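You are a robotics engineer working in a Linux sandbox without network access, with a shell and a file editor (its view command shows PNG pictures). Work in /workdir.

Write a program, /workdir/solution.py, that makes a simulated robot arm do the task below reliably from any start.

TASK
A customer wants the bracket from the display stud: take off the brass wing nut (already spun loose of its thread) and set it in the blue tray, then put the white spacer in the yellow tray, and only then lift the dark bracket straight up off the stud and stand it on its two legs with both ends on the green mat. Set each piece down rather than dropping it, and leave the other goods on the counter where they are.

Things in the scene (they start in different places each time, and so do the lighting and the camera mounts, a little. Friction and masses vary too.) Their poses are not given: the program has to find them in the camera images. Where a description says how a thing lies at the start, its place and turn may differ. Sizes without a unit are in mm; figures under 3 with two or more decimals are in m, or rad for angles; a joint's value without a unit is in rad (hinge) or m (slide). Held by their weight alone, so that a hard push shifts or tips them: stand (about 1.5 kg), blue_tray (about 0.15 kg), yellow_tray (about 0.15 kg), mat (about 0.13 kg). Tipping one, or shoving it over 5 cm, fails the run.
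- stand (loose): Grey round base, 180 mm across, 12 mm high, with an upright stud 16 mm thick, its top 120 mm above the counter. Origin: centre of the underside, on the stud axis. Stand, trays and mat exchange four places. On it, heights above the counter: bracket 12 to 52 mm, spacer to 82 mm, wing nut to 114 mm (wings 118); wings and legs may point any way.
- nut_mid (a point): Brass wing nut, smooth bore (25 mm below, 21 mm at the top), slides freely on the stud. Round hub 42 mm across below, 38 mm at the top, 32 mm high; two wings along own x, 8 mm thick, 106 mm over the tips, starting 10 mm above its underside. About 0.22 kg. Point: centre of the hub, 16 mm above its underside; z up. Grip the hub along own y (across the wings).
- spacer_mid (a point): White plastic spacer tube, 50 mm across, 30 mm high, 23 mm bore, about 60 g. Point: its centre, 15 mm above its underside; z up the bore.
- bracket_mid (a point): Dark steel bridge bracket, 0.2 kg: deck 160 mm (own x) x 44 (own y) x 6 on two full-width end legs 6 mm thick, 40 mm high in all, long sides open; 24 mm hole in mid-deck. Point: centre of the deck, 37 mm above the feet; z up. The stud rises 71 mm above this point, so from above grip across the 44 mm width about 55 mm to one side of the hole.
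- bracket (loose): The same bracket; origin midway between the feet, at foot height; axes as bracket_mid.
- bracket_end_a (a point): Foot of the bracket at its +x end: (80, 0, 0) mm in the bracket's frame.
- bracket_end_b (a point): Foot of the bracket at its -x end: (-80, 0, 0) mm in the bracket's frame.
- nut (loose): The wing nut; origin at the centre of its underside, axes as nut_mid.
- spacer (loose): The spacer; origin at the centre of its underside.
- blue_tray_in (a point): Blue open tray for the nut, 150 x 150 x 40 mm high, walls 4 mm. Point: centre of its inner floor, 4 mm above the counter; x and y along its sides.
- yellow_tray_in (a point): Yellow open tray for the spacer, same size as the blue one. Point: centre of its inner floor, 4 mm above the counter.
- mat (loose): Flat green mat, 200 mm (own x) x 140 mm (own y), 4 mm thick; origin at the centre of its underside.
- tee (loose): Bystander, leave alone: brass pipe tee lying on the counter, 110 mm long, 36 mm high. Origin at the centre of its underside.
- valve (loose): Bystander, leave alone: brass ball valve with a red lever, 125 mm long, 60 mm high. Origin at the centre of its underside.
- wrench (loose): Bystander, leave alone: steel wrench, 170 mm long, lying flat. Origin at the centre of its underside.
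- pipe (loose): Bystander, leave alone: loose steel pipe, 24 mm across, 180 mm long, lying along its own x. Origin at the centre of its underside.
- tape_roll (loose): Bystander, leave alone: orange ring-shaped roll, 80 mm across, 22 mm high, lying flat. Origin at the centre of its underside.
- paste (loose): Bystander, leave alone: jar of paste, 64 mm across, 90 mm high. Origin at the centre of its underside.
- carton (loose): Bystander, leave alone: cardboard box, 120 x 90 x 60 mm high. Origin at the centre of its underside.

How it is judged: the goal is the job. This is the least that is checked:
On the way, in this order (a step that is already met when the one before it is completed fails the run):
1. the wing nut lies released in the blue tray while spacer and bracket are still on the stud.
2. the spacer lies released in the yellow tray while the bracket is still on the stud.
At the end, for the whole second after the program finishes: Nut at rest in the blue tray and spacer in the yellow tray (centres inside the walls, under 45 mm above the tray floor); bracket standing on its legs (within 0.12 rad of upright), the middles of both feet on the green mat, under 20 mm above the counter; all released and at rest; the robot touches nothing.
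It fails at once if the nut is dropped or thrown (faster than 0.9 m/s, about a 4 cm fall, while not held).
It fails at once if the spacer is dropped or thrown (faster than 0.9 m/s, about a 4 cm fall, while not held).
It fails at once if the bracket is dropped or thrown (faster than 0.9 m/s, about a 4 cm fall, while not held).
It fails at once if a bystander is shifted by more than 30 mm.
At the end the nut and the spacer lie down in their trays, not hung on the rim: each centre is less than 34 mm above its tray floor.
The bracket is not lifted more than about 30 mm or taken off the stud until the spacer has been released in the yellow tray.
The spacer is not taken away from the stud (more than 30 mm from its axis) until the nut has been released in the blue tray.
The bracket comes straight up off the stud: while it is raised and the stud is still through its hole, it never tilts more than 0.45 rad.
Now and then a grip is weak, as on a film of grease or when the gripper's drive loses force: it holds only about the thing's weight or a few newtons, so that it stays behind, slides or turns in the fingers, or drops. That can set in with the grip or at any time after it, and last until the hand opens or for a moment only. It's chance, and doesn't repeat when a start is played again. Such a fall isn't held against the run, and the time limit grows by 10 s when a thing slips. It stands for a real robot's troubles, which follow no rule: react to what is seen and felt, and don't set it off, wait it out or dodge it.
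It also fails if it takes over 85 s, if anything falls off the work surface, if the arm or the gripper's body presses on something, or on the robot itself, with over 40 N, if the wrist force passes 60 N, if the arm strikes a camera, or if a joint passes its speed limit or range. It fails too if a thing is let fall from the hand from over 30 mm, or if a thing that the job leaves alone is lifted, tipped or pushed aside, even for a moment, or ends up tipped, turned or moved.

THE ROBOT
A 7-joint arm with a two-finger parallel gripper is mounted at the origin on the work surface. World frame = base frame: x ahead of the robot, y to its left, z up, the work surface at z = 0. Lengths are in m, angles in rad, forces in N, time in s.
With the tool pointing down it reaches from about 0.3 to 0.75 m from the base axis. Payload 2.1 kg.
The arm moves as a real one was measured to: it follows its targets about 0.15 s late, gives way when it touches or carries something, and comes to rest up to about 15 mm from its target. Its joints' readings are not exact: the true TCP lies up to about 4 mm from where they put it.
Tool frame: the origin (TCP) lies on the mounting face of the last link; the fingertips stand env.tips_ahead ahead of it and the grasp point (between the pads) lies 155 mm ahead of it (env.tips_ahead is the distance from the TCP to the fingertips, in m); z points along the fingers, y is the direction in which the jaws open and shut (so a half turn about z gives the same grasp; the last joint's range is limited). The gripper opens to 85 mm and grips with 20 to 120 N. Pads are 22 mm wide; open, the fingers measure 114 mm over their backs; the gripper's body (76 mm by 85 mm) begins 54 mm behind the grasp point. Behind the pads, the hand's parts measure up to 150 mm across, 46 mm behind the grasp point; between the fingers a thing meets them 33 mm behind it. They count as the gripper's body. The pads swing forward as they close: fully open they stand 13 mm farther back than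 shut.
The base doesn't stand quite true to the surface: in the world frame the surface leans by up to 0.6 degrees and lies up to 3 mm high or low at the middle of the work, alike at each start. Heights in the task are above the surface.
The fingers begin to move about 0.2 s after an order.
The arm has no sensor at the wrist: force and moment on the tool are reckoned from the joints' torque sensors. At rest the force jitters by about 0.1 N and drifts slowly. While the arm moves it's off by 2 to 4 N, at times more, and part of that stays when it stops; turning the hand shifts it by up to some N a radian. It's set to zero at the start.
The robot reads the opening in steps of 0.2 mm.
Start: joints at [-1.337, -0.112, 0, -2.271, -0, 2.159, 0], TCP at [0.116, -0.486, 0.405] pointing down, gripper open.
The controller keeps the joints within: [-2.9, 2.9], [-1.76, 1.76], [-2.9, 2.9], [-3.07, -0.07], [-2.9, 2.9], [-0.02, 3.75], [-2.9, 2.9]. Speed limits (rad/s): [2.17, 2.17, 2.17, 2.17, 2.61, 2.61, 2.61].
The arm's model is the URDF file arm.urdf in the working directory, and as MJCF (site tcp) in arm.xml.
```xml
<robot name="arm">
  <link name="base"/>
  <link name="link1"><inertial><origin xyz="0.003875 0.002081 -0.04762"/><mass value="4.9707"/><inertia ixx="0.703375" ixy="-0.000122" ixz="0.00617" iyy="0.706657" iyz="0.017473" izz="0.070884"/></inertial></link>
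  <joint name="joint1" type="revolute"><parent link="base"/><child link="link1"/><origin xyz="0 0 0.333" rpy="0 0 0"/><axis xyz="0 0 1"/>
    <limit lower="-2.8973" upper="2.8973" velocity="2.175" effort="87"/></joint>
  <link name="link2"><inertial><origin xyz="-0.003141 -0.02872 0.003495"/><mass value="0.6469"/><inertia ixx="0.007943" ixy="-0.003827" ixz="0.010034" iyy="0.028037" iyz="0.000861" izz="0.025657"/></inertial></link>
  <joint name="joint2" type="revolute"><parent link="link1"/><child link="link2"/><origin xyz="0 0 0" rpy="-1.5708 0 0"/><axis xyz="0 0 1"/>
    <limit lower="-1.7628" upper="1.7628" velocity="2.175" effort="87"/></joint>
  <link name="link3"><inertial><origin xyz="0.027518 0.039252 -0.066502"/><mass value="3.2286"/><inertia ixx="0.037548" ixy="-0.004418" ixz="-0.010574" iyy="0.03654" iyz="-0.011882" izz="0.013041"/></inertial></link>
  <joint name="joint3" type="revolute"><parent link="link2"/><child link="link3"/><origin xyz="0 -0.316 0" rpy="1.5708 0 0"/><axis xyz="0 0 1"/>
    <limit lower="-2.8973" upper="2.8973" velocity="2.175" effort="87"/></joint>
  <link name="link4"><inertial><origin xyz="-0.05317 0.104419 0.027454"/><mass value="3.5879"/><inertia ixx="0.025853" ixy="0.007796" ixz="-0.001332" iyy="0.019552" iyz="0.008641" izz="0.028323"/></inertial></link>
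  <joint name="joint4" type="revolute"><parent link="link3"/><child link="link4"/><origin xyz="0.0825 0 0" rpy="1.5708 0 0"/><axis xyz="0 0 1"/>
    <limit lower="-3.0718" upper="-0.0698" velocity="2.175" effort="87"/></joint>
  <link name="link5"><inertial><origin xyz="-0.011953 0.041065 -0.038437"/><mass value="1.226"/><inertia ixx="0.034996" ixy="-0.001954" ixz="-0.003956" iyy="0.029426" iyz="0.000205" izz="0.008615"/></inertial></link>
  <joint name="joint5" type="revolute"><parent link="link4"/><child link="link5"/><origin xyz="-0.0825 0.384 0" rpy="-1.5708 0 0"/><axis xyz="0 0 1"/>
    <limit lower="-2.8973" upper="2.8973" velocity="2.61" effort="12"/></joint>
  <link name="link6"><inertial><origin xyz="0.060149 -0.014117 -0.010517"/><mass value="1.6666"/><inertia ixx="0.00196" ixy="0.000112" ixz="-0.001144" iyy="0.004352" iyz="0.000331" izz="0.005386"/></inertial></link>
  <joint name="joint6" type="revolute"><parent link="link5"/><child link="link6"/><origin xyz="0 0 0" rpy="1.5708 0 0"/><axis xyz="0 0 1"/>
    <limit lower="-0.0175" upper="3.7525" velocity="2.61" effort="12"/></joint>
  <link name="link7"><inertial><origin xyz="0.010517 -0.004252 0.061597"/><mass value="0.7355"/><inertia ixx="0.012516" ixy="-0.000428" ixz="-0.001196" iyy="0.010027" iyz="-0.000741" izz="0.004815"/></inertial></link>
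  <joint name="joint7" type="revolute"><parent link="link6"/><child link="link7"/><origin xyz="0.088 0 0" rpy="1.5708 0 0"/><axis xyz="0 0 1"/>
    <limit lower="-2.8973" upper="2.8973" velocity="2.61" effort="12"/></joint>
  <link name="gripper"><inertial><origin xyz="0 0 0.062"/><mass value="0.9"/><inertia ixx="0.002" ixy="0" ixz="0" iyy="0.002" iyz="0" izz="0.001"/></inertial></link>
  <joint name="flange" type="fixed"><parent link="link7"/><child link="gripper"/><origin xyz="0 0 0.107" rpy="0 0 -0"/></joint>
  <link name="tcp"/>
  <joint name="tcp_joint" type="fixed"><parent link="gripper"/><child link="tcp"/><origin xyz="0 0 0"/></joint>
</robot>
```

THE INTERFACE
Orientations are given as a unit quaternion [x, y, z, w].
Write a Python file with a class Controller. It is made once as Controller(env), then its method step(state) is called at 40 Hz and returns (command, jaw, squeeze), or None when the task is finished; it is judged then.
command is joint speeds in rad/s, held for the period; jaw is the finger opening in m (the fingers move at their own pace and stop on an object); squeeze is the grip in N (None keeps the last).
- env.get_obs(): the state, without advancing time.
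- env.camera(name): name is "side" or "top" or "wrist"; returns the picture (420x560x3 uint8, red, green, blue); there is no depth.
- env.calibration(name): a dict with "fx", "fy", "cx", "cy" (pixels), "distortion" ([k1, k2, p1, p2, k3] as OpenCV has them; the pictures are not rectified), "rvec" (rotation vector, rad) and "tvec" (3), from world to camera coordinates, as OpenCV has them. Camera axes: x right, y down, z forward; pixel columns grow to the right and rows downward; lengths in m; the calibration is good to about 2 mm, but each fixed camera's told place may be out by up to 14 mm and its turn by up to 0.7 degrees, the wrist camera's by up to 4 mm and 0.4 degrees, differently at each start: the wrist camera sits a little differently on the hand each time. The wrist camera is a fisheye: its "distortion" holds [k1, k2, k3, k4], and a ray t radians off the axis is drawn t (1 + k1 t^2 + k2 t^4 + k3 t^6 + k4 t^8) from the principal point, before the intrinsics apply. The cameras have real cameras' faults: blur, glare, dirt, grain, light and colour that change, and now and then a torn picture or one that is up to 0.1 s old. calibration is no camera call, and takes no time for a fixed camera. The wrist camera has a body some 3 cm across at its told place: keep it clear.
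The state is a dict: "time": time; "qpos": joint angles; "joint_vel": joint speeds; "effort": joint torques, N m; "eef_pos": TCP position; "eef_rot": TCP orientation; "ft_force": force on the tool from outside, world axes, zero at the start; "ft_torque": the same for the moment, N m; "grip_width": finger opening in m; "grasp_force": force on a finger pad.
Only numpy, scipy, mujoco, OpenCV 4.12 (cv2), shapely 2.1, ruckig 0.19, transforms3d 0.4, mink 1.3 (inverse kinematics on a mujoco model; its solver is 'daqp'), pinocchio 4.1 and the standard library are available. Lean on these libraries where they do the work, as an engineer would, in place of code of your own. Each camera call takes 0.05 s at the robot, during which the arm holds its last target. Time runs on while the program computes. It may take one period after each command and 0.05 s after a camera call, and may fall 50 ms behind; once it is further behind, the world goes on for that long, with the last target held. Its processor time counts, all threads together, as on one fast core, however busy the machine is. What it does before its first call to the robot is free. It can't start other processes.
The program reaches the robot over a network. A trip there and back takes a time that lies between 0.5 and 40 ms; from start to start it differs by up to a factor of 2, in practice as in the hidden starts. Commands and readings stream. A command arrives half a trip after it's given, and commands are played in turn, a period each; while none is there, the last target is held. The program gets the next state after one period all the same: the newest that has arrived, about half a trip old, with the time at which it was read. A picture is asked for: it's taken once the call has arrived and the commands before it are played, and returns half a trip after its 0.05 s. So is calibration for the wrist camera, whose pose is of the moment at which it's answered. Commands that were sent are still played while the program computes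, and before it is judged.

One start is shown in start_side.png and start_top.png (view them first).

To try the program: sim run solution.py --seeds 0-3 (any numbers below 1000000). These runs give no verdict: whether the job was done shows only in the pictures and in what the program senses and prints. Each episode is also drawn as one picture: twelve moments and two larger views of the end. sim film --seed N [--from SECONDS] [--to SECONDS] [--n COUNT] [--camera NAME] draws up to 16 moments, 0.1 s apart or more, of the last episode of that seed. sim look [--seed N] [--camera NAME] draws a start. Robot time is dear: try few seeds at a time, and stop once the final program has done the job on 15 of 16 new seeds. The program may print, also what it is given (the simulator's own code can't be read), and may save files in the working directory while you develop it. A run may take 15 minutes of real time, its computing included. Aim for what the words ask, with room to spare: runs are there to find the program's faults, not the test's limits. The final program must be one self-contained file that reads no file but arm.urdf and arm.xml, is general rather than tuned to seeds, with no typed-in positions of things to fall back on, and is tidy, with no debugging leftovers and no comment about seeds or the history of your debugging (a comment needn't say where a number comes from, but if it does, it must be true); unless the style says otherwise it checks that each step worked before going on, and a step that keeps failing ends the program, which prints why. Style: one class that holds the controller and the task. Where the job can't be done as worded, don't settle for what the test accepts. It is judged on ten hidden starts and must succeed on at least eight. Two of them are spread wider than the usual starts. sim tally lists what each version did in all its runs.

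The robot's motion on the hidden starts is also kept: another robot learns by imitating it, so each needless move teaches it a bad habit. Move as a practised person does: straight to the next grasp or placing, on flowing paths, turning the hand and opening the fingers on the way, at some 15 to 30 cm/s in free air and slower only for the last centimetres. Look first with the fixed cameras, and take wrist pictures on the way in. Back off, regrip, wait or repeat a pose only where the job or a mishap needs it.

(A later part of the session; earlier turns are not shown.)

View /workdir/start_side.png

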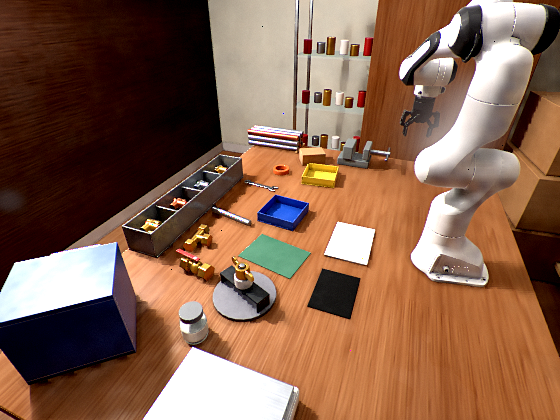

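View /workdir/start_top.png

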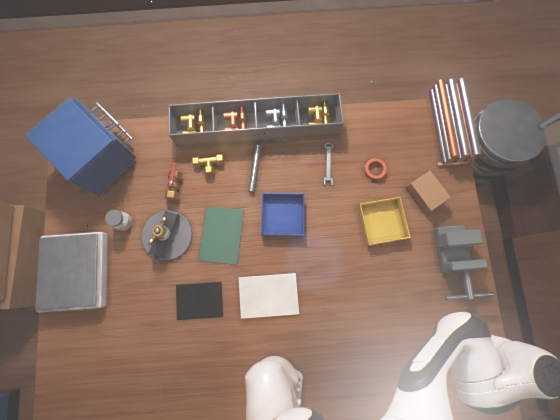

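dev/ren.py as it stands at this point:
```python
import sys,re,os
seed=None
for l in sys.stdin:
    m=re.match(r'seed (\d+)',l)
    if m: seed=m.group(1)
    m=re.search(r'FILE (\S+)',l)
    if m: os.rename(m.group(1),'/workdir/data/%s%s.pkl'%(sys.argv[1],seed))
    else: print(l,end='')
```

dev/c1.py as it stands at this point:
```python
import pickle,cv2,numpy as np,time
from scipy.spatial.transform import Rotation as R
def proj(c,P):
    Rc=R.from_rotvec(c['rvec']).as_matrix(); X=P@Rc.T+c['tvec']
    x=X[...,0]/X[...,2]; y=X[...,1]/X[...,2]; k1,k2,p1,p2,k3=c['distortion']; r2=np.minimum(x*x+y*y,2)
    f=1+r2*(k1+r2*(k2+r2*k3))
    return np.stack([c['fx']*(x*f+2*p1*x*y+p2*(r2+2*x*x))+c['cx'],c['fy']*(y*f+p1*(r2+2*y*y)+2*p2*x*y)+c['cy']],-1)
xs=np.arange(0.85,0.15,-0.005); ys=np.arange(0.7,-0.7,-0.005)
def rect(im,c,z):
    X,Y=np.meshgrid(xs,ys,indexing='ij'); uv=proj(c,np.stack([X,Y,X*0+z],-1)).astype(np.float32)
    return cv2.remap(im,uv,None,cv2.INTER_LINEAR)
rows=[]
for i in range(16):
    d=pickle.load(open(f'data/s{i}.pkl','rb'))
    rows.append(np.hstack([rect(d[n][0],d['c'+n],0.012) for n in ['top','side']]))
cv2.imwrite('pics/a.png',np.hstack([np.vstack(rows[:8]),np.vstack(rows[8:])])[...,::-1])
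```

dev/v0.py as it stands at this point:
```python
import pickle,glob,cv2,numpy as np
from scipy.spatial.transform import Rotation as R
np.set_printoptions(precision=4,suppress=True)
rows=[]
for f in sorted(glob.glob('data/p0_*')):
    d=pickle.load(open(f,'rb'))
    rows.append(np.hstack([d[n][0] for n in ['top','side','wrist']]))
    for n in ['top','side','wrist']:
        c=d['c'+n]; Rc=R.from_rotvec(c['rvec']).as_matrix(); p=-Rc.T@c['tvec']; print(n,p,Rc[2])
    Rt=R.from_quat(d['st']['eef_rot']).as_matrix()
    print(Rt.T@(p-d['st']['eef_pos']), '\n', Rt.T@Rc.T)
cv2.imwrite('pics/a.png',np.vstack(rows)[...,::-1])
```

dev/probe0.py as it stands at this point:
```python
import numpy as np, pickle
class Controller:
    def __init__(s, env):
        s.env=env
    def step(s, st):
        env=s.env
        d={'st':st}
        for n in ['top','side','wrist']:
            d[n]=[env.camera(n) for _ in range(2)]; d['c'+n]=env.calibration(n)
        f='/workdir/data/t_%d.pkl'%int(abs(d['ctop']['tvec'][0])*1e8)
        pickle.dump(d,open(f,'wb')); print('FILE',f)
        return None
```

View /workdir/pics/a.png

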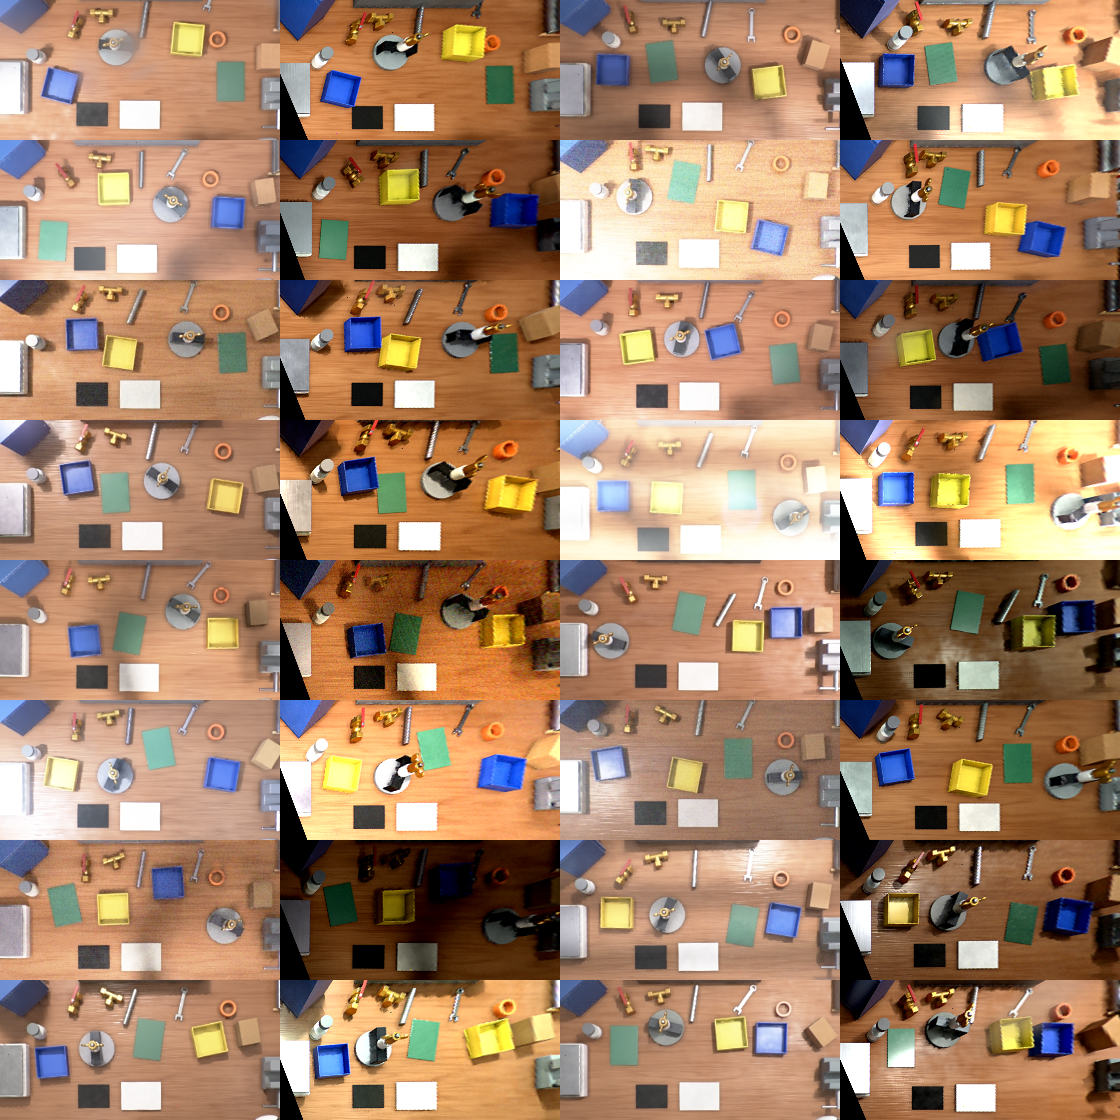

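```bash
cd /workdir; cat > dev/coarse.py <<'E'
import pickle,cv2,numpy as np,time
from types import SimpleNamespace as NS
from scipy.spatial.transform import Rotation as R
cv2.setNumThreads(1)
def mkview(im,c):
    return NS(rgb=im,K=np.array([[c['fx'],0,c['cx']],[0,c['fy'],c['cy']],[0,0,1.]]),dist=np.array(c['distortion'],float),R=R.from_rotvec(c['rvec']).as_matrix(),t=np.array(c['tvec']))
def project(v,P):
    X=(P.reshape(-1,3)@v.R.T+v.t)[None]; z=np.zeros(3)
    f=cv2.fisheye.projectPoints if len(v.dist)==4 else cv2.projectPoints
    return f(X,z,z,v.K,v.dist)[0].reshape(P.shape[:-1]+(2,))
CELL=0.005
xs=np.arange(0.82,0.16,-CELL); ys=np.arange(0.72,-0.72,-CELL)
def rect(v,z):
    X,Y=np.meshgrid(xs,ys,indexing='ij'); uv=project(v,np.stack([X,Y,X*0+z],-1)).astype(np.float32)
    return cv2.remap(cv2.GaussianBlur(v.rgb,(0,0),0.8),uv,None,cv2.INTER_LINEAR).astype(np.float32)
def ring(a,b):
    g=np.arange(-28,29)*CELL; r=np.hypot(*np.meshgrid(g,g)); k=((r>=a)&(r<b)).astype(np.float32); return k/k.sum()
def feats(p):
    r,g,b=np.moveaxis(p/(p.max(-1,keepdims=True)+12),-1,0)
    return dict(blue=b-np.maximum(r,g),yellow=np.minimum(r,g)-b-np.abs(r-g),mat=g-np.maximum(r,b),
       warm=r-b)
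def find(views):
    F=[feats(rect(v,0.012)) for v in views]
    out={};taken=np.zeros((len(xs),len(ys)),bool)
    X,Y=np.meshgrid(xs,ys,indexing='ij'); rr=np.hypot(X,Y); ok=(rr>0.3)&(rr<0.78)&(X>0.25)&(X<0.72)&(abs(Y)<0.6)
    for n in ['blue','yellow','mat','stand']:
        S=[]
        for f in F:
            if n!='stand':
                a=f[n]; a=np.clip(a/np.percentile(a[ok],98.8),0,0.7)/0.7
                S.append(cv2.filter2D(a,-1,ring(0,0.072)-ring(0.105,0.135)))
            else:
                a=np.clip(1-f['warm']/np.median(f['warm'][ok]),0.2,0.8)/0.6
                S.append(cv2.filter2D(a,-1,ring(0.03,0.088)-ring(0.095,0.125)))
        s=np.where(ok&~taken,S[0]+0.5*S[1],-9)
        i=np.unravel_index(s.argmax(),s.shape); p=np.array([X[i],Y[i]])
        near=np.hypot(X-p[0],Y-p[1])<0.13; taken|=near
        out[n]=(p,S[0][i],S[1][i],s[~near].max())
    return out
if __name__=='__main__':
  rows=[]
  for i in range(16):
    d=pickle.load(open(f'data/s{i}.pkl','rb'))
    V=[mkview(d[n][0],d['c'+n]) for n in ['top','side']]
    t=time.time();o=find(V);t=time.time()-t
    print(i,'%.2f'%t,*['%s (%.2f %.2f) %.2f %.2f / %.2f |'%(n,*a[0],*a[1:]) for n,a in o.items()])
    im=d['top'][0].copy()
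    for n,a in o.items():
        u=project(V[0],np.r_[a[0],0.012]); cv2.putText(im,n[0],tuple(u.astype(int)),0,0.5,(255,0,0),2)
    rows.append(im[60:340,40:520])
  cv2.imwrite('pics/a.png',np.vstack([np.hstack(rows[i*4:i*4+4]) for i in range(4)])[...,::-1])
E
python dev/coarse.py
```

```text
0 0.19 blue (0.42 0.40) 1.00 0.94 / 0.02 | yellow (0.65 -0.23) 0.98 0.77 / 0.08 | mat (0.44 -0.44) 0.89 0.52 / 0.05 | stand (0.61 0.12) 0.85 0.48 / 0.84 |
1 0.16 blue (0.49 -0.44) 1.00 0.76 / 0.15 | yellow (0.60 0.12) 0.98 0.79 / 0.05 | mat (0.35 0.43) 0.94 0.93 / 0.15 | stand (0.53 -0.15) 0.93 0.80 / 0.92 |
2 0.15 blue (0.58 0.29) 1.00 0.96 / 0.05 | yellow (0.49 0.10) 0.99 0.91 / 0.07 | mat (0.49 -0.45) 0.90 0.67 / 0.05 | stand (0.55 -0.23) 0.89 0.69 / 0.89 |
3 0.15 blue (0.57 0.31) 0.99 0.93 / 0.11 | yellow (0.47 -0.42) 0.97 0.71 / 0.23 | mat (0.48 0.13) 0.94 0.88 / 0.08 | stand (0.55 -0.11) 0.95 0.62 / 0.69 |
4 0.16 blue (0.45 0.27) 1.00 0.96 / 0.01 | yellow (0.49 -0.42) 0.99 0.78 / 0.21 | mat (0.48 0.06) 0.94 0.87 / 0.04 | stand (0.59 -0.21) 0.89 0.59 / 0.70 |
5 0.15 blue (0.48 -0.41) 0.99 0.79 / 0.26 | yellow (0.49 0.39) 0.93 0.55 / 0.16 | mat (0.61 -0.09) 0.92 0.84 / 0.03 | stand (0.47 0.13) 0.96 0.79 / 0.77 |
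6 0.14 blue (0.64 -0.14) 1.00 0.73 / 0.02 | yellow (0.51 0.13) 0.99 0.81 / 0.12 | mat (0.53 0.38) 0.93 0.86 / 0.08 | stand (0.42 -0.42) 0.92 0.74 / 0.90 |
7 0.15 blue (0.44 0.44) 1.00 0.77 / 0.04 | yellow (0.55 -0.34) 0.99 0.64 / 0.13 | mat (0.55 -0.04) 0.92 0.82 / 0.20 | stand (0.51 0.22) 0.93 0.69 / 0.88 |
8 0.15 blue (0.50 0.43) 0.98 0.94 / 0.06 | yellow (0.44 -0.35) 0.99 0.66 / 0.14 | mat (0.54 0.19) 0.94 0.93 / 0.05 | stand (0.52 -0.11) 0.95 0.76 / 0.92 |
9 0.15 blue (0.36 -0.34) 0.98 0.81 / 0.07 | yellow (0.46 -0.15) 0.86 0.82 / 0.17 | mat (0.64 0.09) 0.91 0.54 / 0.12 | stand (0.56 0.33) 0.85 0.45 / 0.81 |
10 0.16 blue (0.54 -0.11) 0.99 0.88 / 0.08 | yellow (0.51 0.32) 0.99 0.94 / 0.13 | mat (0.43 -0.41) 0.89 0.62 / 0.06 | stand (0.56 0.10) 0.87 0.57 / 0.82 |
11 0.14 blue (0.48 0.43) 0.88 0.62 / 0.02 | yellow (0.47 0.16) 0.75 0.76 / 0.29 | mat (0.54 -0.21) 0.79 0.90 / 0.21 | stand (0.37 -0.45) 0.63 0.40 / 0.73 |
12 0.17 blue (0.55 -0.44) 0.92 0.62 / 0.03 | yellow (0.48 -0.24) 0.98 0.64 / 0.07 | mat (0.59 0.06) 0.94 0.93 / 0.16 | stand (0.45 0.44) 0.85 0.71 / 0.90 |
13 0.16 blue (0.53 0.44) 0.73 0.89 / 0.10 | yellow (0.47 0.07) 0.98 0.76 / 0.11 | mat (0.55 -0.19) 0.93 0.86 / 0.15 | stand (0.46 -0.42) 0.88 0.66 / 0.96 |
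14 0.15 blue (0.46 -0.42) 0.98 0.76 / 0.03 | yellow (0.49 0.41) 0.97 0.89 / 0.14 | mat (0.42 -0.21) 0.94 0.92 / 0.10 | stand (0.48 0.16) 0.92 0.75 / 0.91 |
15 0.17 blue (0.56 -0.36) 0.83 0.83 / 0.03 | yellow (0.58 -0.16) 0.98 0.78 / 0.08 | mat (0.53 0.38) 0.93 0.70 / 0.21 | stand (0.61 0.17) 0.87 0.77 / 0.91 |
```

```bash
cd /workdir; cat > dev/probe1.py <<'E'
import numpy as np, pickle, sys, mujoco, mink
sys.path.insert(0,'/workdir/dev')
exec(open('/workdir/dev/coarse.py').read().split("if __name__")[0])
DT=0.025
class Controller:
    def __init__(s, env):
        s.env=env; s.m=mujoco.MjModel.from_xml_path('/workdir/arm.xml'); s.cfg=mink.Configuration(s.m)
        s.ft=mink.FrameTask('tcp','site',1.0,0.5); s.pt=mink.PostureTask(s.m,cost=np.array([0,0,.05,0,0,0,0])); s.pt.set_target(np.zeros(7))
        s.g=s.task(); s.log=[]; s.pics=[]; s.jaw=0.085
    def step(s, st):
        s.st=st
        return next(s.g,None)
    def ik(s,p):
        c,n=np.cos(p[3]),np.sin(p[3]); Rm=np.array([[c,n,0],[n,-c,0],[0,0,-1.]])
        s.ft.set_target(mink.SE3.from_rotation_and_translation(mink.SO3.from_matrix(Rm),p[:3]))
        for _ in range(2): s.cfg.integrate_inplace(mink.solve_ik(s.cfg,[s.ft,s.pt],1.0,'daqp',1e-8),1.0)
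        return s.cfg.q.copy()
    def tick(s,p):
        q=s.ik(p); v=(q-s.qt)/DT; s.qt=q; s.p=p
        s.log.append((s.st,q,p.copy(),s.jaw))
        return v,s.jaw,40
    def pic(s):
        t0=s.st['time']; im=s.env.camera('wrist'); o=s.env.get_obs()
        s.pics.append((t0,im,o,len(s.log)))
    def move(s,b,T,polar=False,pics=()):
        a=s.p.copy(); b=np.array(b,float); n=int(T/DT)
        for i in range(1,n+1):
            u=i/n; u=u**3*(10-15*u+6*u*u); p=a+(b-a)*u
            if polar:
                r=np.hypot(*a[:2])*(1-u)+np.hypot(*b[:2])*u; th=np.arctan2(a[1],a[0])*(1-u)+np.arctan2(b[1],b[0])*u; p[:2]=r*np.cos(th),r*np.sin(th)
            yield s.tick(p)
            if i in [int(f*n) for f in pics]: s.pic()
    def task(s):
        env=s.env; d={}
        for n in ['top','side','wrist']:
            d[n]=[env.camera(n)]; d['c'+n]=env.calibration(n)
        d['st']=s.st
        o=find([mkview(d[n][0],d['c'+n]) for n in ['top','side']]); d['o']=o
        s.qt=s.st['qpos'].copy(); s.cfg.update(s.qt)
        Rm=R.from_quat(s.st['eef_rot']).as_matrix(); s.p=np.r_[s.st['eef_pos'],np.arctan2(Rm[1,0],Rm[0,0])]
        x,y=o['stand'][0]; w=np.arctan2(y,x)
        yield from s.move([x,y,0.40,w],3,True,(0.5,0.7,0.85))
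        yield from s.move(s.p,0.6); s.pic()
        yield from s.move([x,y,0.32,w],1.0,pics=(0.5,))
        yield from s.move(s.p,0.6); s.pic()
        yield from s.move([x,y,0.36,w+1.2],1.5,pics=(0.5,))
        yield from s.move(s.p,0.6); s.pic()
        x,y=o['blue'][0]; w=np.arctan2(y,x)
        s.jaw=0.045
        yield from s.move([x,y,0.33,w],2.5,pics=(0.5,0.75))
        yield from s.move(s.p,0.5); s.pic()
        yield from s.move([x,y,0.24,w],1.5)
        yield from s.move(s.p,0.5); s.pic()
        s.jaw=0.085
        yield from s.move([x,y,0.32,w],1.5)
        yield from s.move(s.p,0.5)
        d['log']=s.log; d['pics']=s.pics
        f='/workdir/data/t_%d.pkl'%int(abs(d['ctop']['tvec'][0])*1e8)
        pickle.dump(d,open(f,'wb')); print('FILE',f)
E
time sim run dev/probe1.py --seeds 0-2 | python dev/ren.py p
python - <<'E'
import pickle,cv2,numpy as np
rows=[]
for i in range(3):
    d=pickle.load(open(f'data/p{i}.pkl','rb'))
    rows.append(np.hstack([d['pics'][k][1][:340,50:510] for k in (3,5,7,10)]))
cv2.imwrite('pics/a.png',np.vstack(rows)[...,::-1])
E
```

View /workdir/pics/a.png

```text
seed 0: ran (16.51 s, 0.07 s of it while the program computed)
  peaks (forces smoothed over 0.04 s; joint_speed as a share of its limit): {'wrist_N': 4.0, 'joint_speed': 0.53}
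  printed:
seed 1: ran (16.43 s)
  peaks (forces smoothed over 0.04 s; joint_speed as a share of its limit): {'wrist_N': 2.6, 'joint_speed': 0.53}
  printed:
seed 2: ran (16.54 s, 0.08 s of it while the program computed)
  peaks (forces smoothed over 0.04 s; joint_speed as a share of its limit): {'wrist_N': 2.89, 'joint_speed': 0.53}
  printed:
seed 0 drawn, picture: /workdir/pics/film_19_0.png
seed 1 drawn, picture: /workdir/pics/film_19_1.png
seed 2 drawn, picture: /workdir/pics/film_19_2.png
3 run

real	1m52.714s
user	0m0.127s
sys	0m0.025s
```

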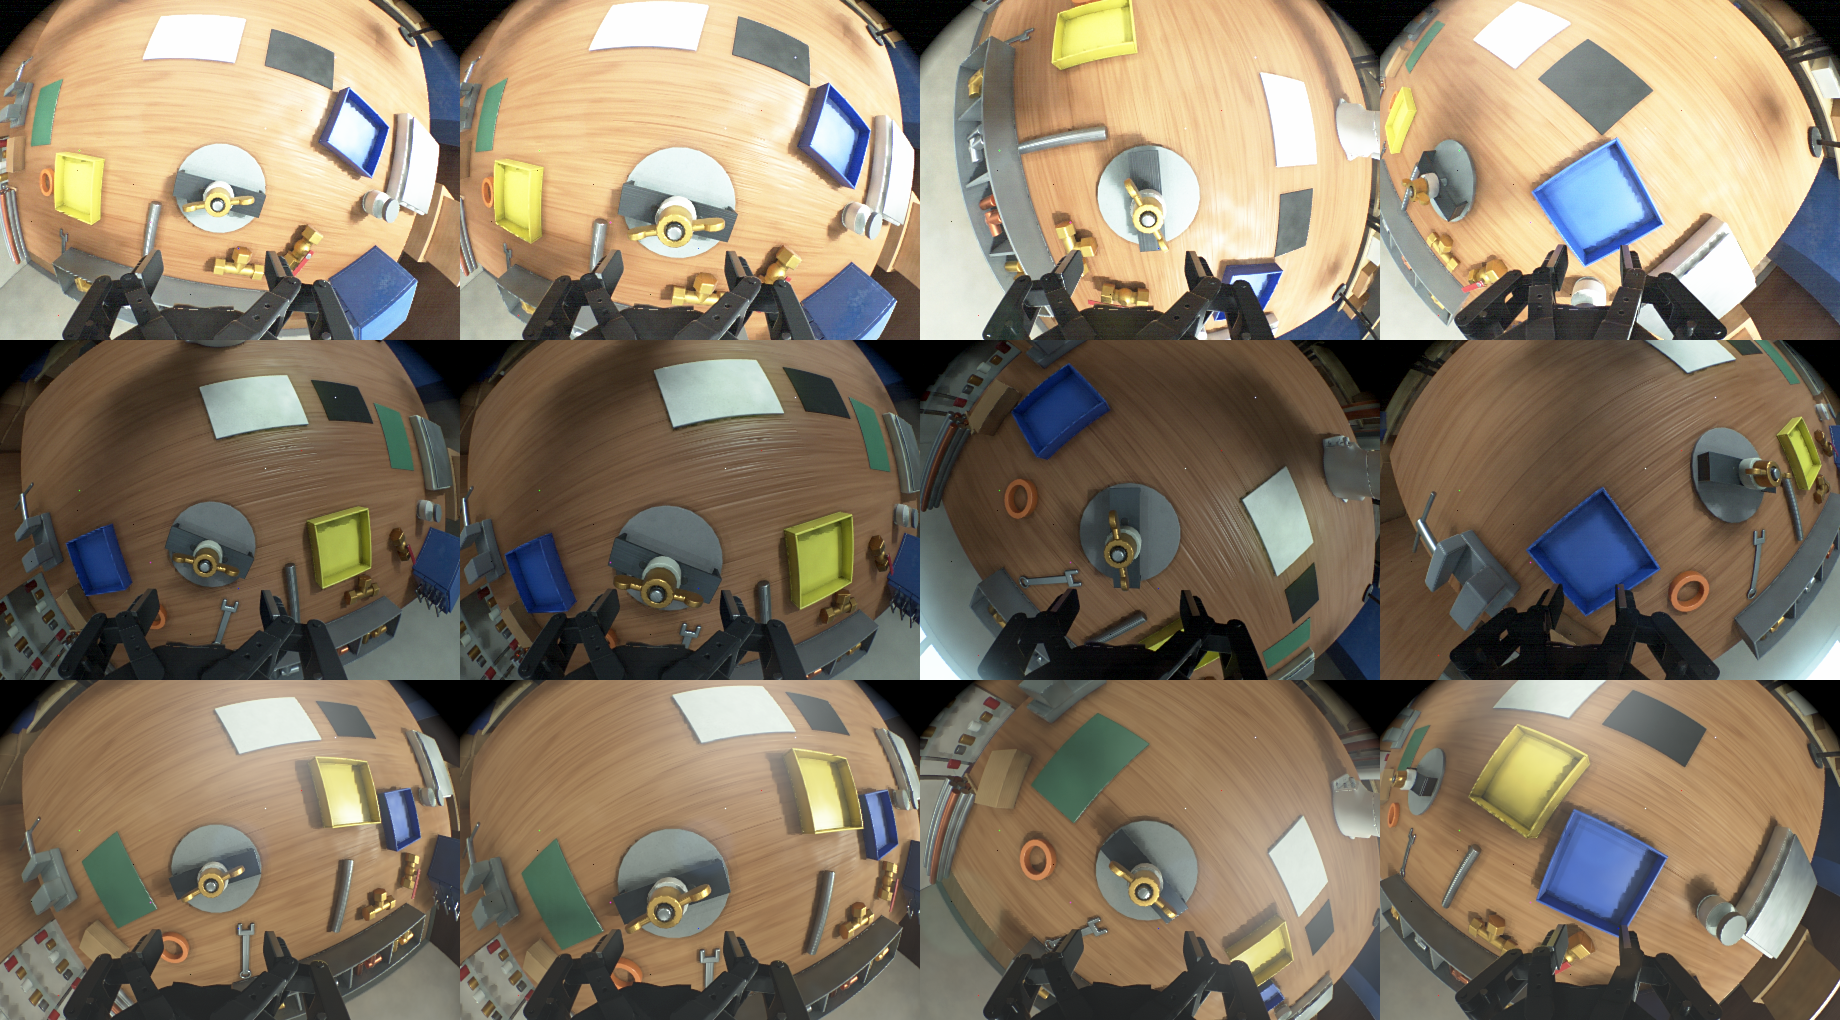

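```bash
cd /workdir; cat > dev/plot.py <<'E'
import cv2,numpy as np
COL=[(0,0,220),(0,160,0),(220,0,0),(0,160,200),(200,0,200),(160,160,0),(0,0,0)]
def plot(fn,t,panels,W=1700,H=190):
    ims=[]
    for name,Y in panels:
        Y=np.asarray(Y,float).reshape(len(t),-1); im=np.full((H,W,3),255,np.uint8); lo,hi=np.nanmin(Y),np.nanmax(Y); hi+=1e-9
        X=60+(t-t[0])/(t[-1]-t[0])*(W-70)
        for s in np.arange(np.ceil(t[0]),t[-1]):
            x=int(60+(s-t[0])/(t[-1]-t[0])*(W-70)); cv2.line(im,(x,0),(x,H),(225,225,225)); cv2.putText(im,'%d'%s,(x,H-2),0,.35,(0,0,0))
        for v in list(np.linspace(lo,hi,5))+([0] if lo<0<hi else []):
            y=int(H-12-(v-lo)/(hi-lo)*(H-24)); cv2.line(im,(60,y),(W,y),(200,200,200) if v else (120,120,120)); cv2.putText(im,'%.3g'%v,(0,y+4),0,.4,(0,0,0))
        for k in range(Y.shape[1]):
            cv2.polylines(im,[np.c_[X,H-12-(Y[:,k]-lo)/(hi-lo)*(H-24)].astype(np.int32)],False,COL[k%7],1,cv2.LINE_AA)
        cv2.putText(im,name,(70,14),0,.5,(0,0,0)); ims.append(im)
    cv2.imwrite(fn,np.vstack(ims))
E
python - <<'E'
import pickle,cv2,numpy as np,sys
sys.path.insert(0,'dev'); from plot import plot
rows=[]
for i in range(3):
    d=pickle.load(open(f'data/p{i}.pkl','rb'))
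    rows.append(np.hstack([cv2.resize(d['pics'][k][1][135:285,190:350],None,fx=3.5,fy=3.5,interpolation=cv2.INTER_CUBIC) for k in (3,5,7)]))
    print([(round(p[0],3),round(p[2]['time'],3),round(d['log'][min(p[3],len(d['log'])-1)][0]['time'],3),round(d['log'][p[3]+1][0]['time'],3)) for p in d['pics']])
cv2.imwrite('pics/a.png',np.vstack(rows)[...,::-1])
d=pickle.load(open(f'data/p1.pkl','rb')); L=d['log']
g=lambda k:np.array([l[0][k] for l in L]); t=g('time'); qt=np.array([l[1] for l in L]); P=np.array([l[2] for l in L])
def dl(Y,tau): return np.array([np.interp(t-tau,t,y) for y in Y.T]).T
plot('pics/b.png',t,[('qt',qt),('q err delayed',g('qpos')-dl(qt,.17)),('pos err delayed mm',1e3*(g('eef_pos')-dl(P[:,:3],.17))),('F',g('ft_force')),('M',g('ft_torque')),('w',np.c_[g('grip_width'),[l[3] for l in L]])])
E
```

View /workdir/pics/a.png

View /workdir/pics/b.png

```text
[(1.742, 1.8, 1.742, 1.825), (2.4, 2.467, 2.4, 2.492), (2.917, 2.975, 2.917, 3.0), (4.0, 4.058, 4.0, 4.083), (4.558, 4.617, 4.558, 4.642), (5.692, 5.75, 5.692, 5.775), (6.5, 6.567, 6.5, 6.592), (7.892, 7.95, 7.892, 7.975), (9.2, 9.258, 9.2, 9.283), (9.883, 9.95, 9.883, 9.975), (11.075, 11.133, 11.075, 11.158), (13.133, 13.2, 13.133, 13.225)]
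[(1.667, 1.725, 1.667, 1.75), (2.325, 2.392, 2.325, 2.417), (2.842, 2.9, 2.842, 2.925), (3.925, 3.992, 3.925, 4.017), (4.492, 4.55, 4.492, 4.575), (5.625, 5.683, 5.625, 5.708), (6.433, 6.5, 6.433, 6.525), (7.825, 7.883, 7.825, 7.908), (9.133, 9.2, 9.133, 9.225), (9.825, 9.883, 9.825, 9.908), (11.008, 11.067, 11.008, 11.092), (13.067, 13.125, 13.067, 13.15)]
[(1.758, 1.817, 1.758, 1.842), (2.417, 2.475, 2.417, 2.5), (2.925, 2.992, 2.925, 3.017), (4.017, 4.083, 4.017, 4.108), (4.583, 4.65, 4.583, 4.675), (5.725, 5.783, 5.725, 5.808), (6.533, 6.592, 6.533, 6.617), (7.917, 7.975, 7.917, 8.0), (9.225, 9.283, 9.225, 9.308), (9.908, 9.975, 9.908, 10.0), (11.1, 11.167, 11.1, 11.192), (13.167, 13.233, 13.167, 13.258)]
```

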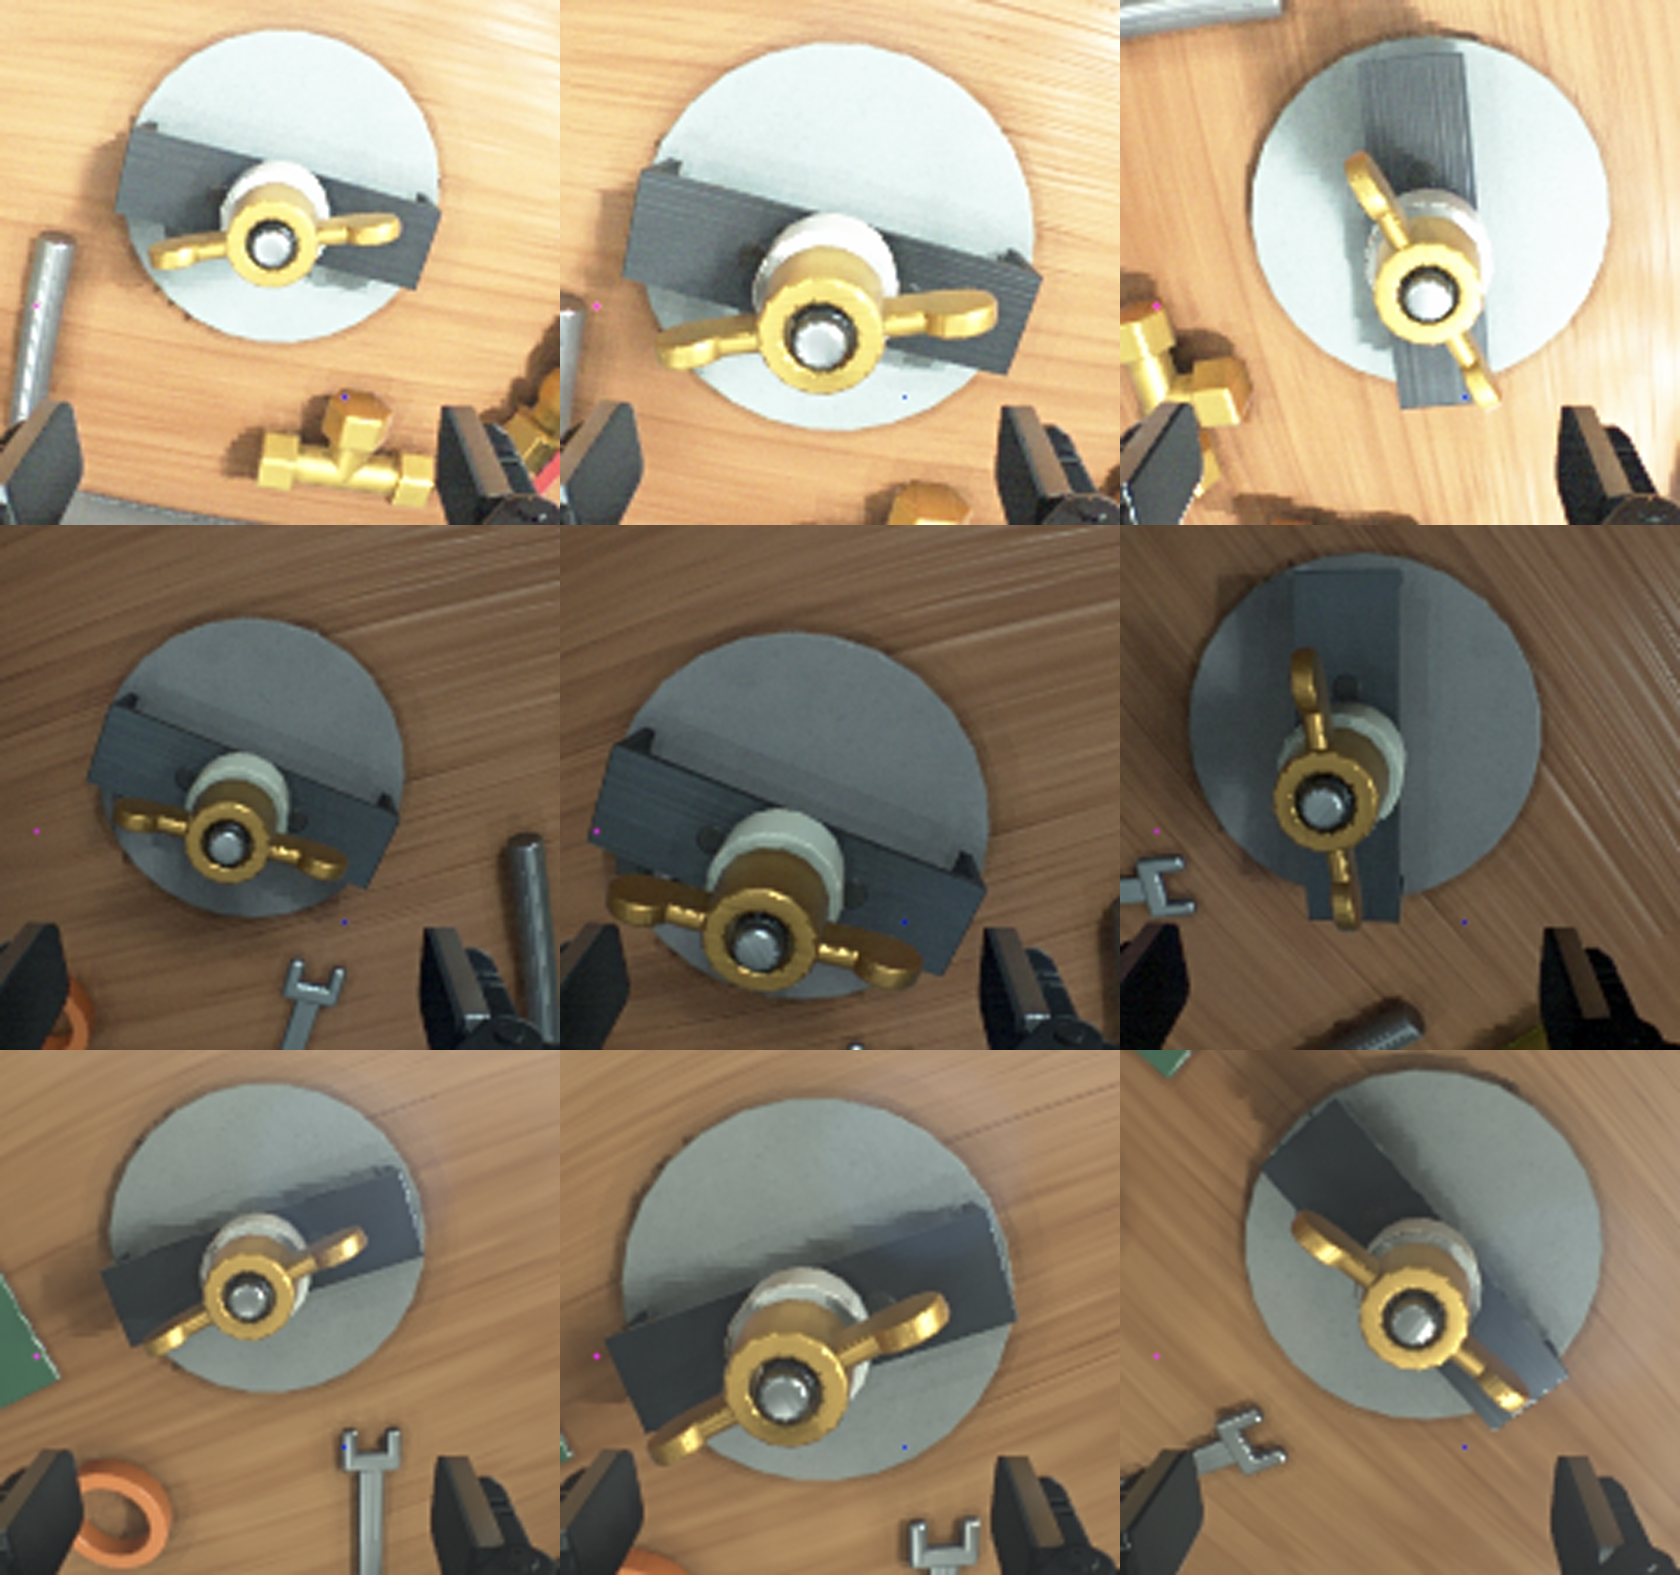

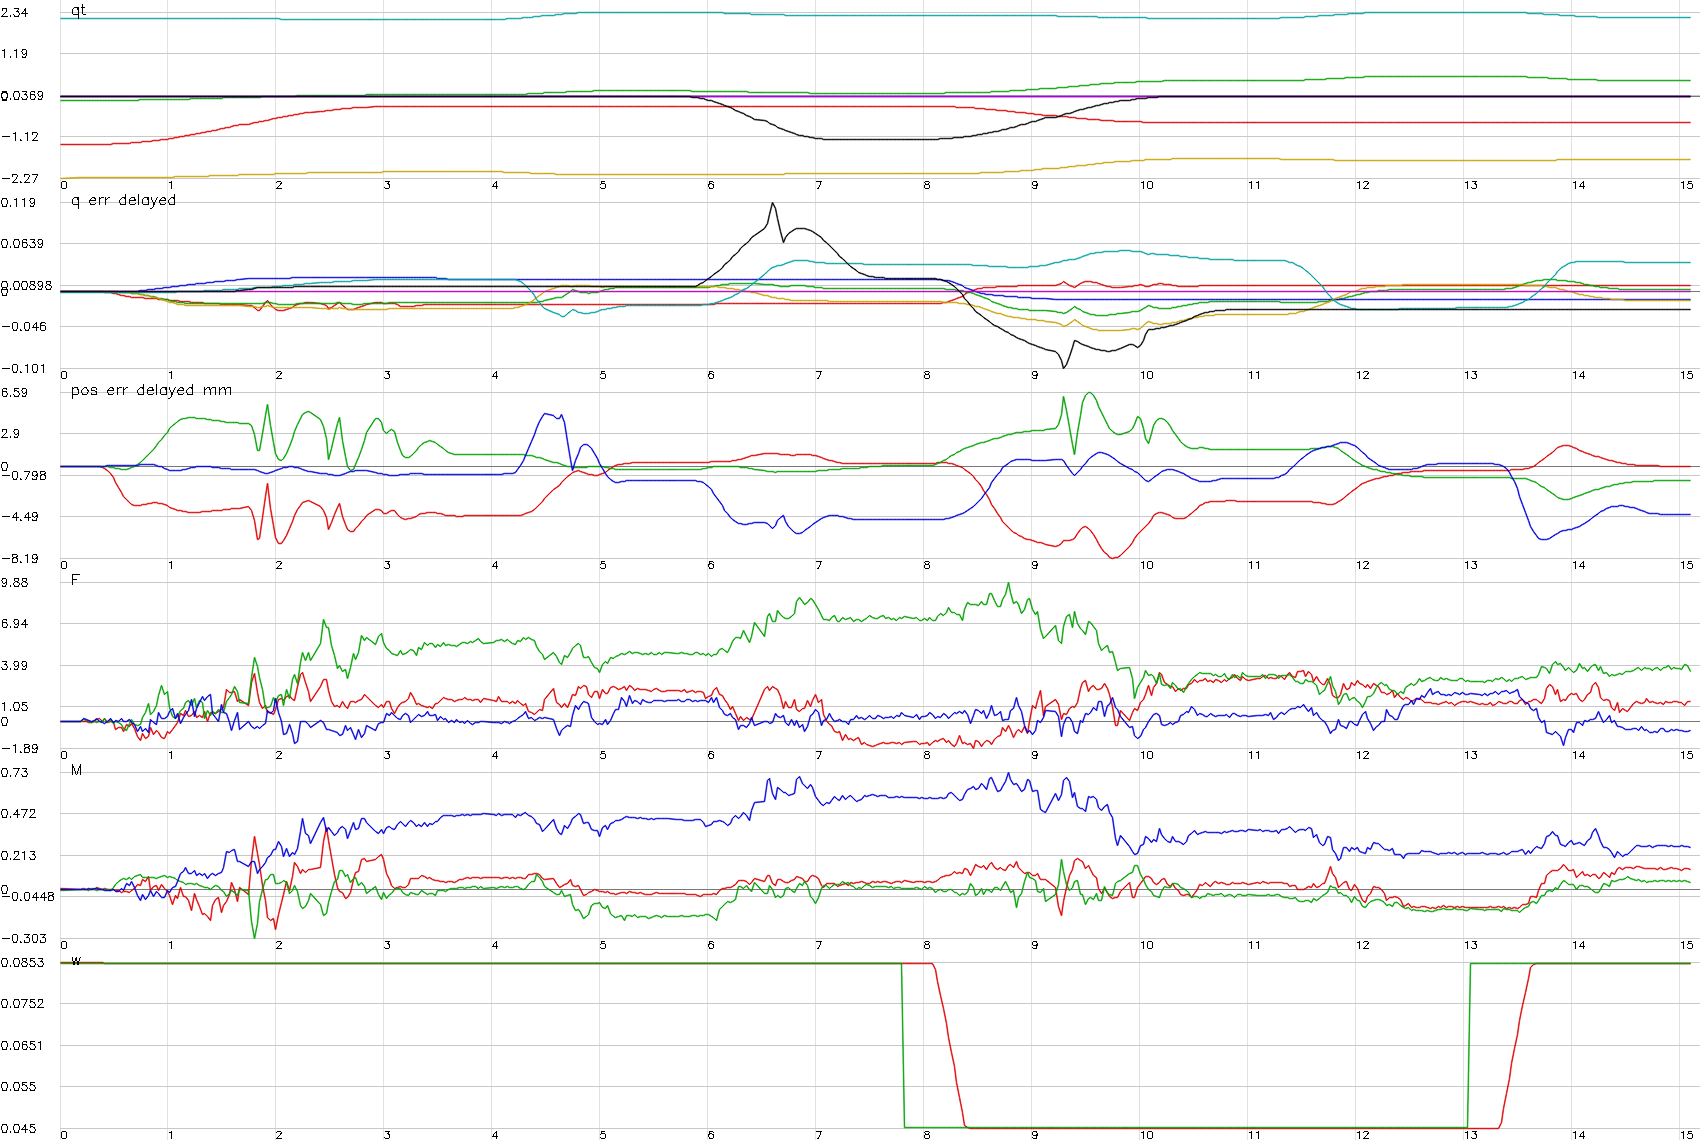

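```bash
cd /workdir; cat > dev/sysid.py <<'E'
import pickle,numpy as np,mujoco,sys
from scipy.optimize import least_squares
np.set_printoptions(precision=3,suppress=True,linewidth=170)
m=mujoco.MjModel.from_xml_path('arm.xml'); D=mujoco.MjData(m)
def JM(q):
    D.qpos[:]=q; D.qvel[:]=0; mujoco.mj_forward(m,D); J=np.zeros((6,7)); mujoco.mj_jacSite(m,D,J[:3],J[3:],0); M=np.zeros((7,7)); mujoco.mj_fullM(m,M,D.qM) if hasattr(D,'qM') else mujoco.mj_fullM(m,D,M)
    return J,M,D.qfrc_bias.copy(),D.site_xpos[0].copy()
runs=[]
for i in range(3):
    L=pickle.load(open(f'data/p{i}.pkl','rb'))['log']
    g=lambda k:np.array([l[0][k] for l in L]); t=g('time'); t[0]=t[1]-.025; qt=np.array([l[1] for l in L]); q=g('qpos')
    A=[JM(x) for x in q]
    print('fk',abs(np.array([a[3] for a in A])-g('eef_pos')).max(), 'eff',(g('effort')-np.array([a[2] for a in A]))[[5,150,200,300,440,520]])
    # knots of the target: command k ramps from t[k+1]-DT to t[k+1]
    tk=np.c_[t[1:]-0.025,t[1:]-1e-6].ravel(); qk=np.stack([np.r_[q[:1],qt[:-2]],qt[:-1]],1).reshape(-1,7)
    runs.append((t,q,tk,qk,np.array([a[0] for a in A]),np.array([a[1] for a in A])))
h=0.005
def simulate(X,r):
    t,q,tk,qk,Js,Ms=r; B=len(X); Kq=X[:,:7]; Dq=X[:,7:14]; f=X[:,14:21]; b=X[:,21:28]; kx,kr,dx,dr,dl=X[:,28:33].T
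    ts=np.arange(t[0],t[-1],h); x=np.tile(q[0],(B,1)); v=0*x; out=[]
    T=np.stack([np.array([np.interp(ts-d,tk,y) for y in qk.T]).T for d in dl],1)
    idx=np.clip(np.searchsorted(t,ts),0,len(t)-1); I=np.eye(7); last=-1; fr=0*x
    for k in range(len(ts)):
        if idx[k]!=last:
            last=idx[k]; J=Js[last]; M=Ms[last]; A=J[:3].T@J[:3]; C=J[3:].T@J[3:]
            K=Kq[:,:,None]*I+kx[:,None,None]*A+kr[:,None,None]*C; Dm=Dq[:,:,None]*I+dx[:,None,None]*A+dr[:,None,None]*C
        tau=np.einsum('bij,bj->bi',K,T[k]-x)+b
        rhs=v@M+h*tau; vv=v
        for _ in range(3):
            vv=np.linalg.solve(M+h*Dm+h*(f/np.sqrt(vv**2+0.0005**2))[:,:,None]*I,rhs[...,None])[...,0]
        v=vv; x=x+h*v; out.append(x)
    out=np.array(out); return out[np.clip(np.round((t-t[0])/h).astype(int)-1,0,len(ts)-1)]-q[:,None]
x0=np.r_[40,30,50,25,35,25,10,4,6,5,5,3,2,1,[1,1,.8,1,.5,.5,.3],np.zeros(7),400,15,37,2,0.02]
sc=np.r_[x0[:14]*.3,np.ones(7),np.ones(7)*.5,300,5,15,1,.03]
w=np.array([1,1,1,1,.5,.5,.2])/0.002
for ri in range(3):
  x=x0.copy()
  for it in range(7):
    X=np.r_[[x],x+np.diag(sc*0.01)]; E=(simulate(X,runs[ri])*w).transpose(1,0,2).reshape(len(X),-1)
    Jc=(E[1:]-E[0]).T/0.01; pr=5.
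    dx=np.linalg.solve(Jc.T@Jc+np.eye(33)*(pr**2+30),-Jc.T@E[0]-pr**2*(x-x0)/sc); x=x+dx*sc; x[14:21]=np.maximum(x[14:21],.02)
  print('rms',(E[0].reshape(-1,7)/w).std(0)*1e3); print(x[:7],x[7:14],'\n f',x[14:21],'b',x[21:28],x[28:])
E
time python dev/sysid.py
```

```text
Traceback (most recent call last):
  File "/workdir/dev/sysid.py", line 12, in <module>
    A=[JM(x) for x in q]
       ~~^^^
  File "/workdir/dev/sysid.py", line 6, in JM
    D.qpos[:]=q; D.qvel[:]=0; mujoco.mj_forward(m,D); J=np.zeros((6,7)); mujoco.mj_jacSite(m,D,J[:3],J[3:],0); M=np.zeros((7,7)); mujoco.mj_fullM(m,M,D.qM) if hasattr(D,'qM') else mujoco.mj_fullM(m,D,M)
                                                                                                                                  ~~~~~~~~~~~~~~~^^^^^^^^^^
TypeError: mj_fullM(): incompatible function arguments. The following argument types are supported:
    1. (m: mujoco._structs.MjModel, d: mujoco._structs.MjData, dst: typing.Annotated[numpy.typing.NDArray[numpy.float64], "[m, n]", "flags.writeable", "flags.c_contiguous"]) -> None

Invoked with: <mujoco._structs.MjModel object at 0x7f9482eee270>, array([[0., 0., 0., 0., 0., 0., 0.],
       [0., 0., 0., 0., 0., 0., 0.],
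       [0., 0., 0., 0., 0., 0., 0.],
       [0., 0., 0., 0., 0., 0., 0.],
       [0., 0., 0., 0., 0., 0., 0.],
       [0., 0., 0., 0., 0., 0., 0.],
       [0., 0., 0., 0., 0., 0., 0.]]), array([ 1.389,  2.133, -0.023,  1.346, -0.021,  1.197,  1.165, -0.014, -0.909, -0.012,  0.071,  0.025,  0.006, -0.015,  0.01 ,  0.107, -0.001,  0.19 ,  0.001, -0.131,
        0.001,  0.029, -0.001,  0.002, -0.   , -0.01 ,  0.001, -0.01 ])

real	0m1.332s
user	0m1.692s
sys	0m0.265s
```

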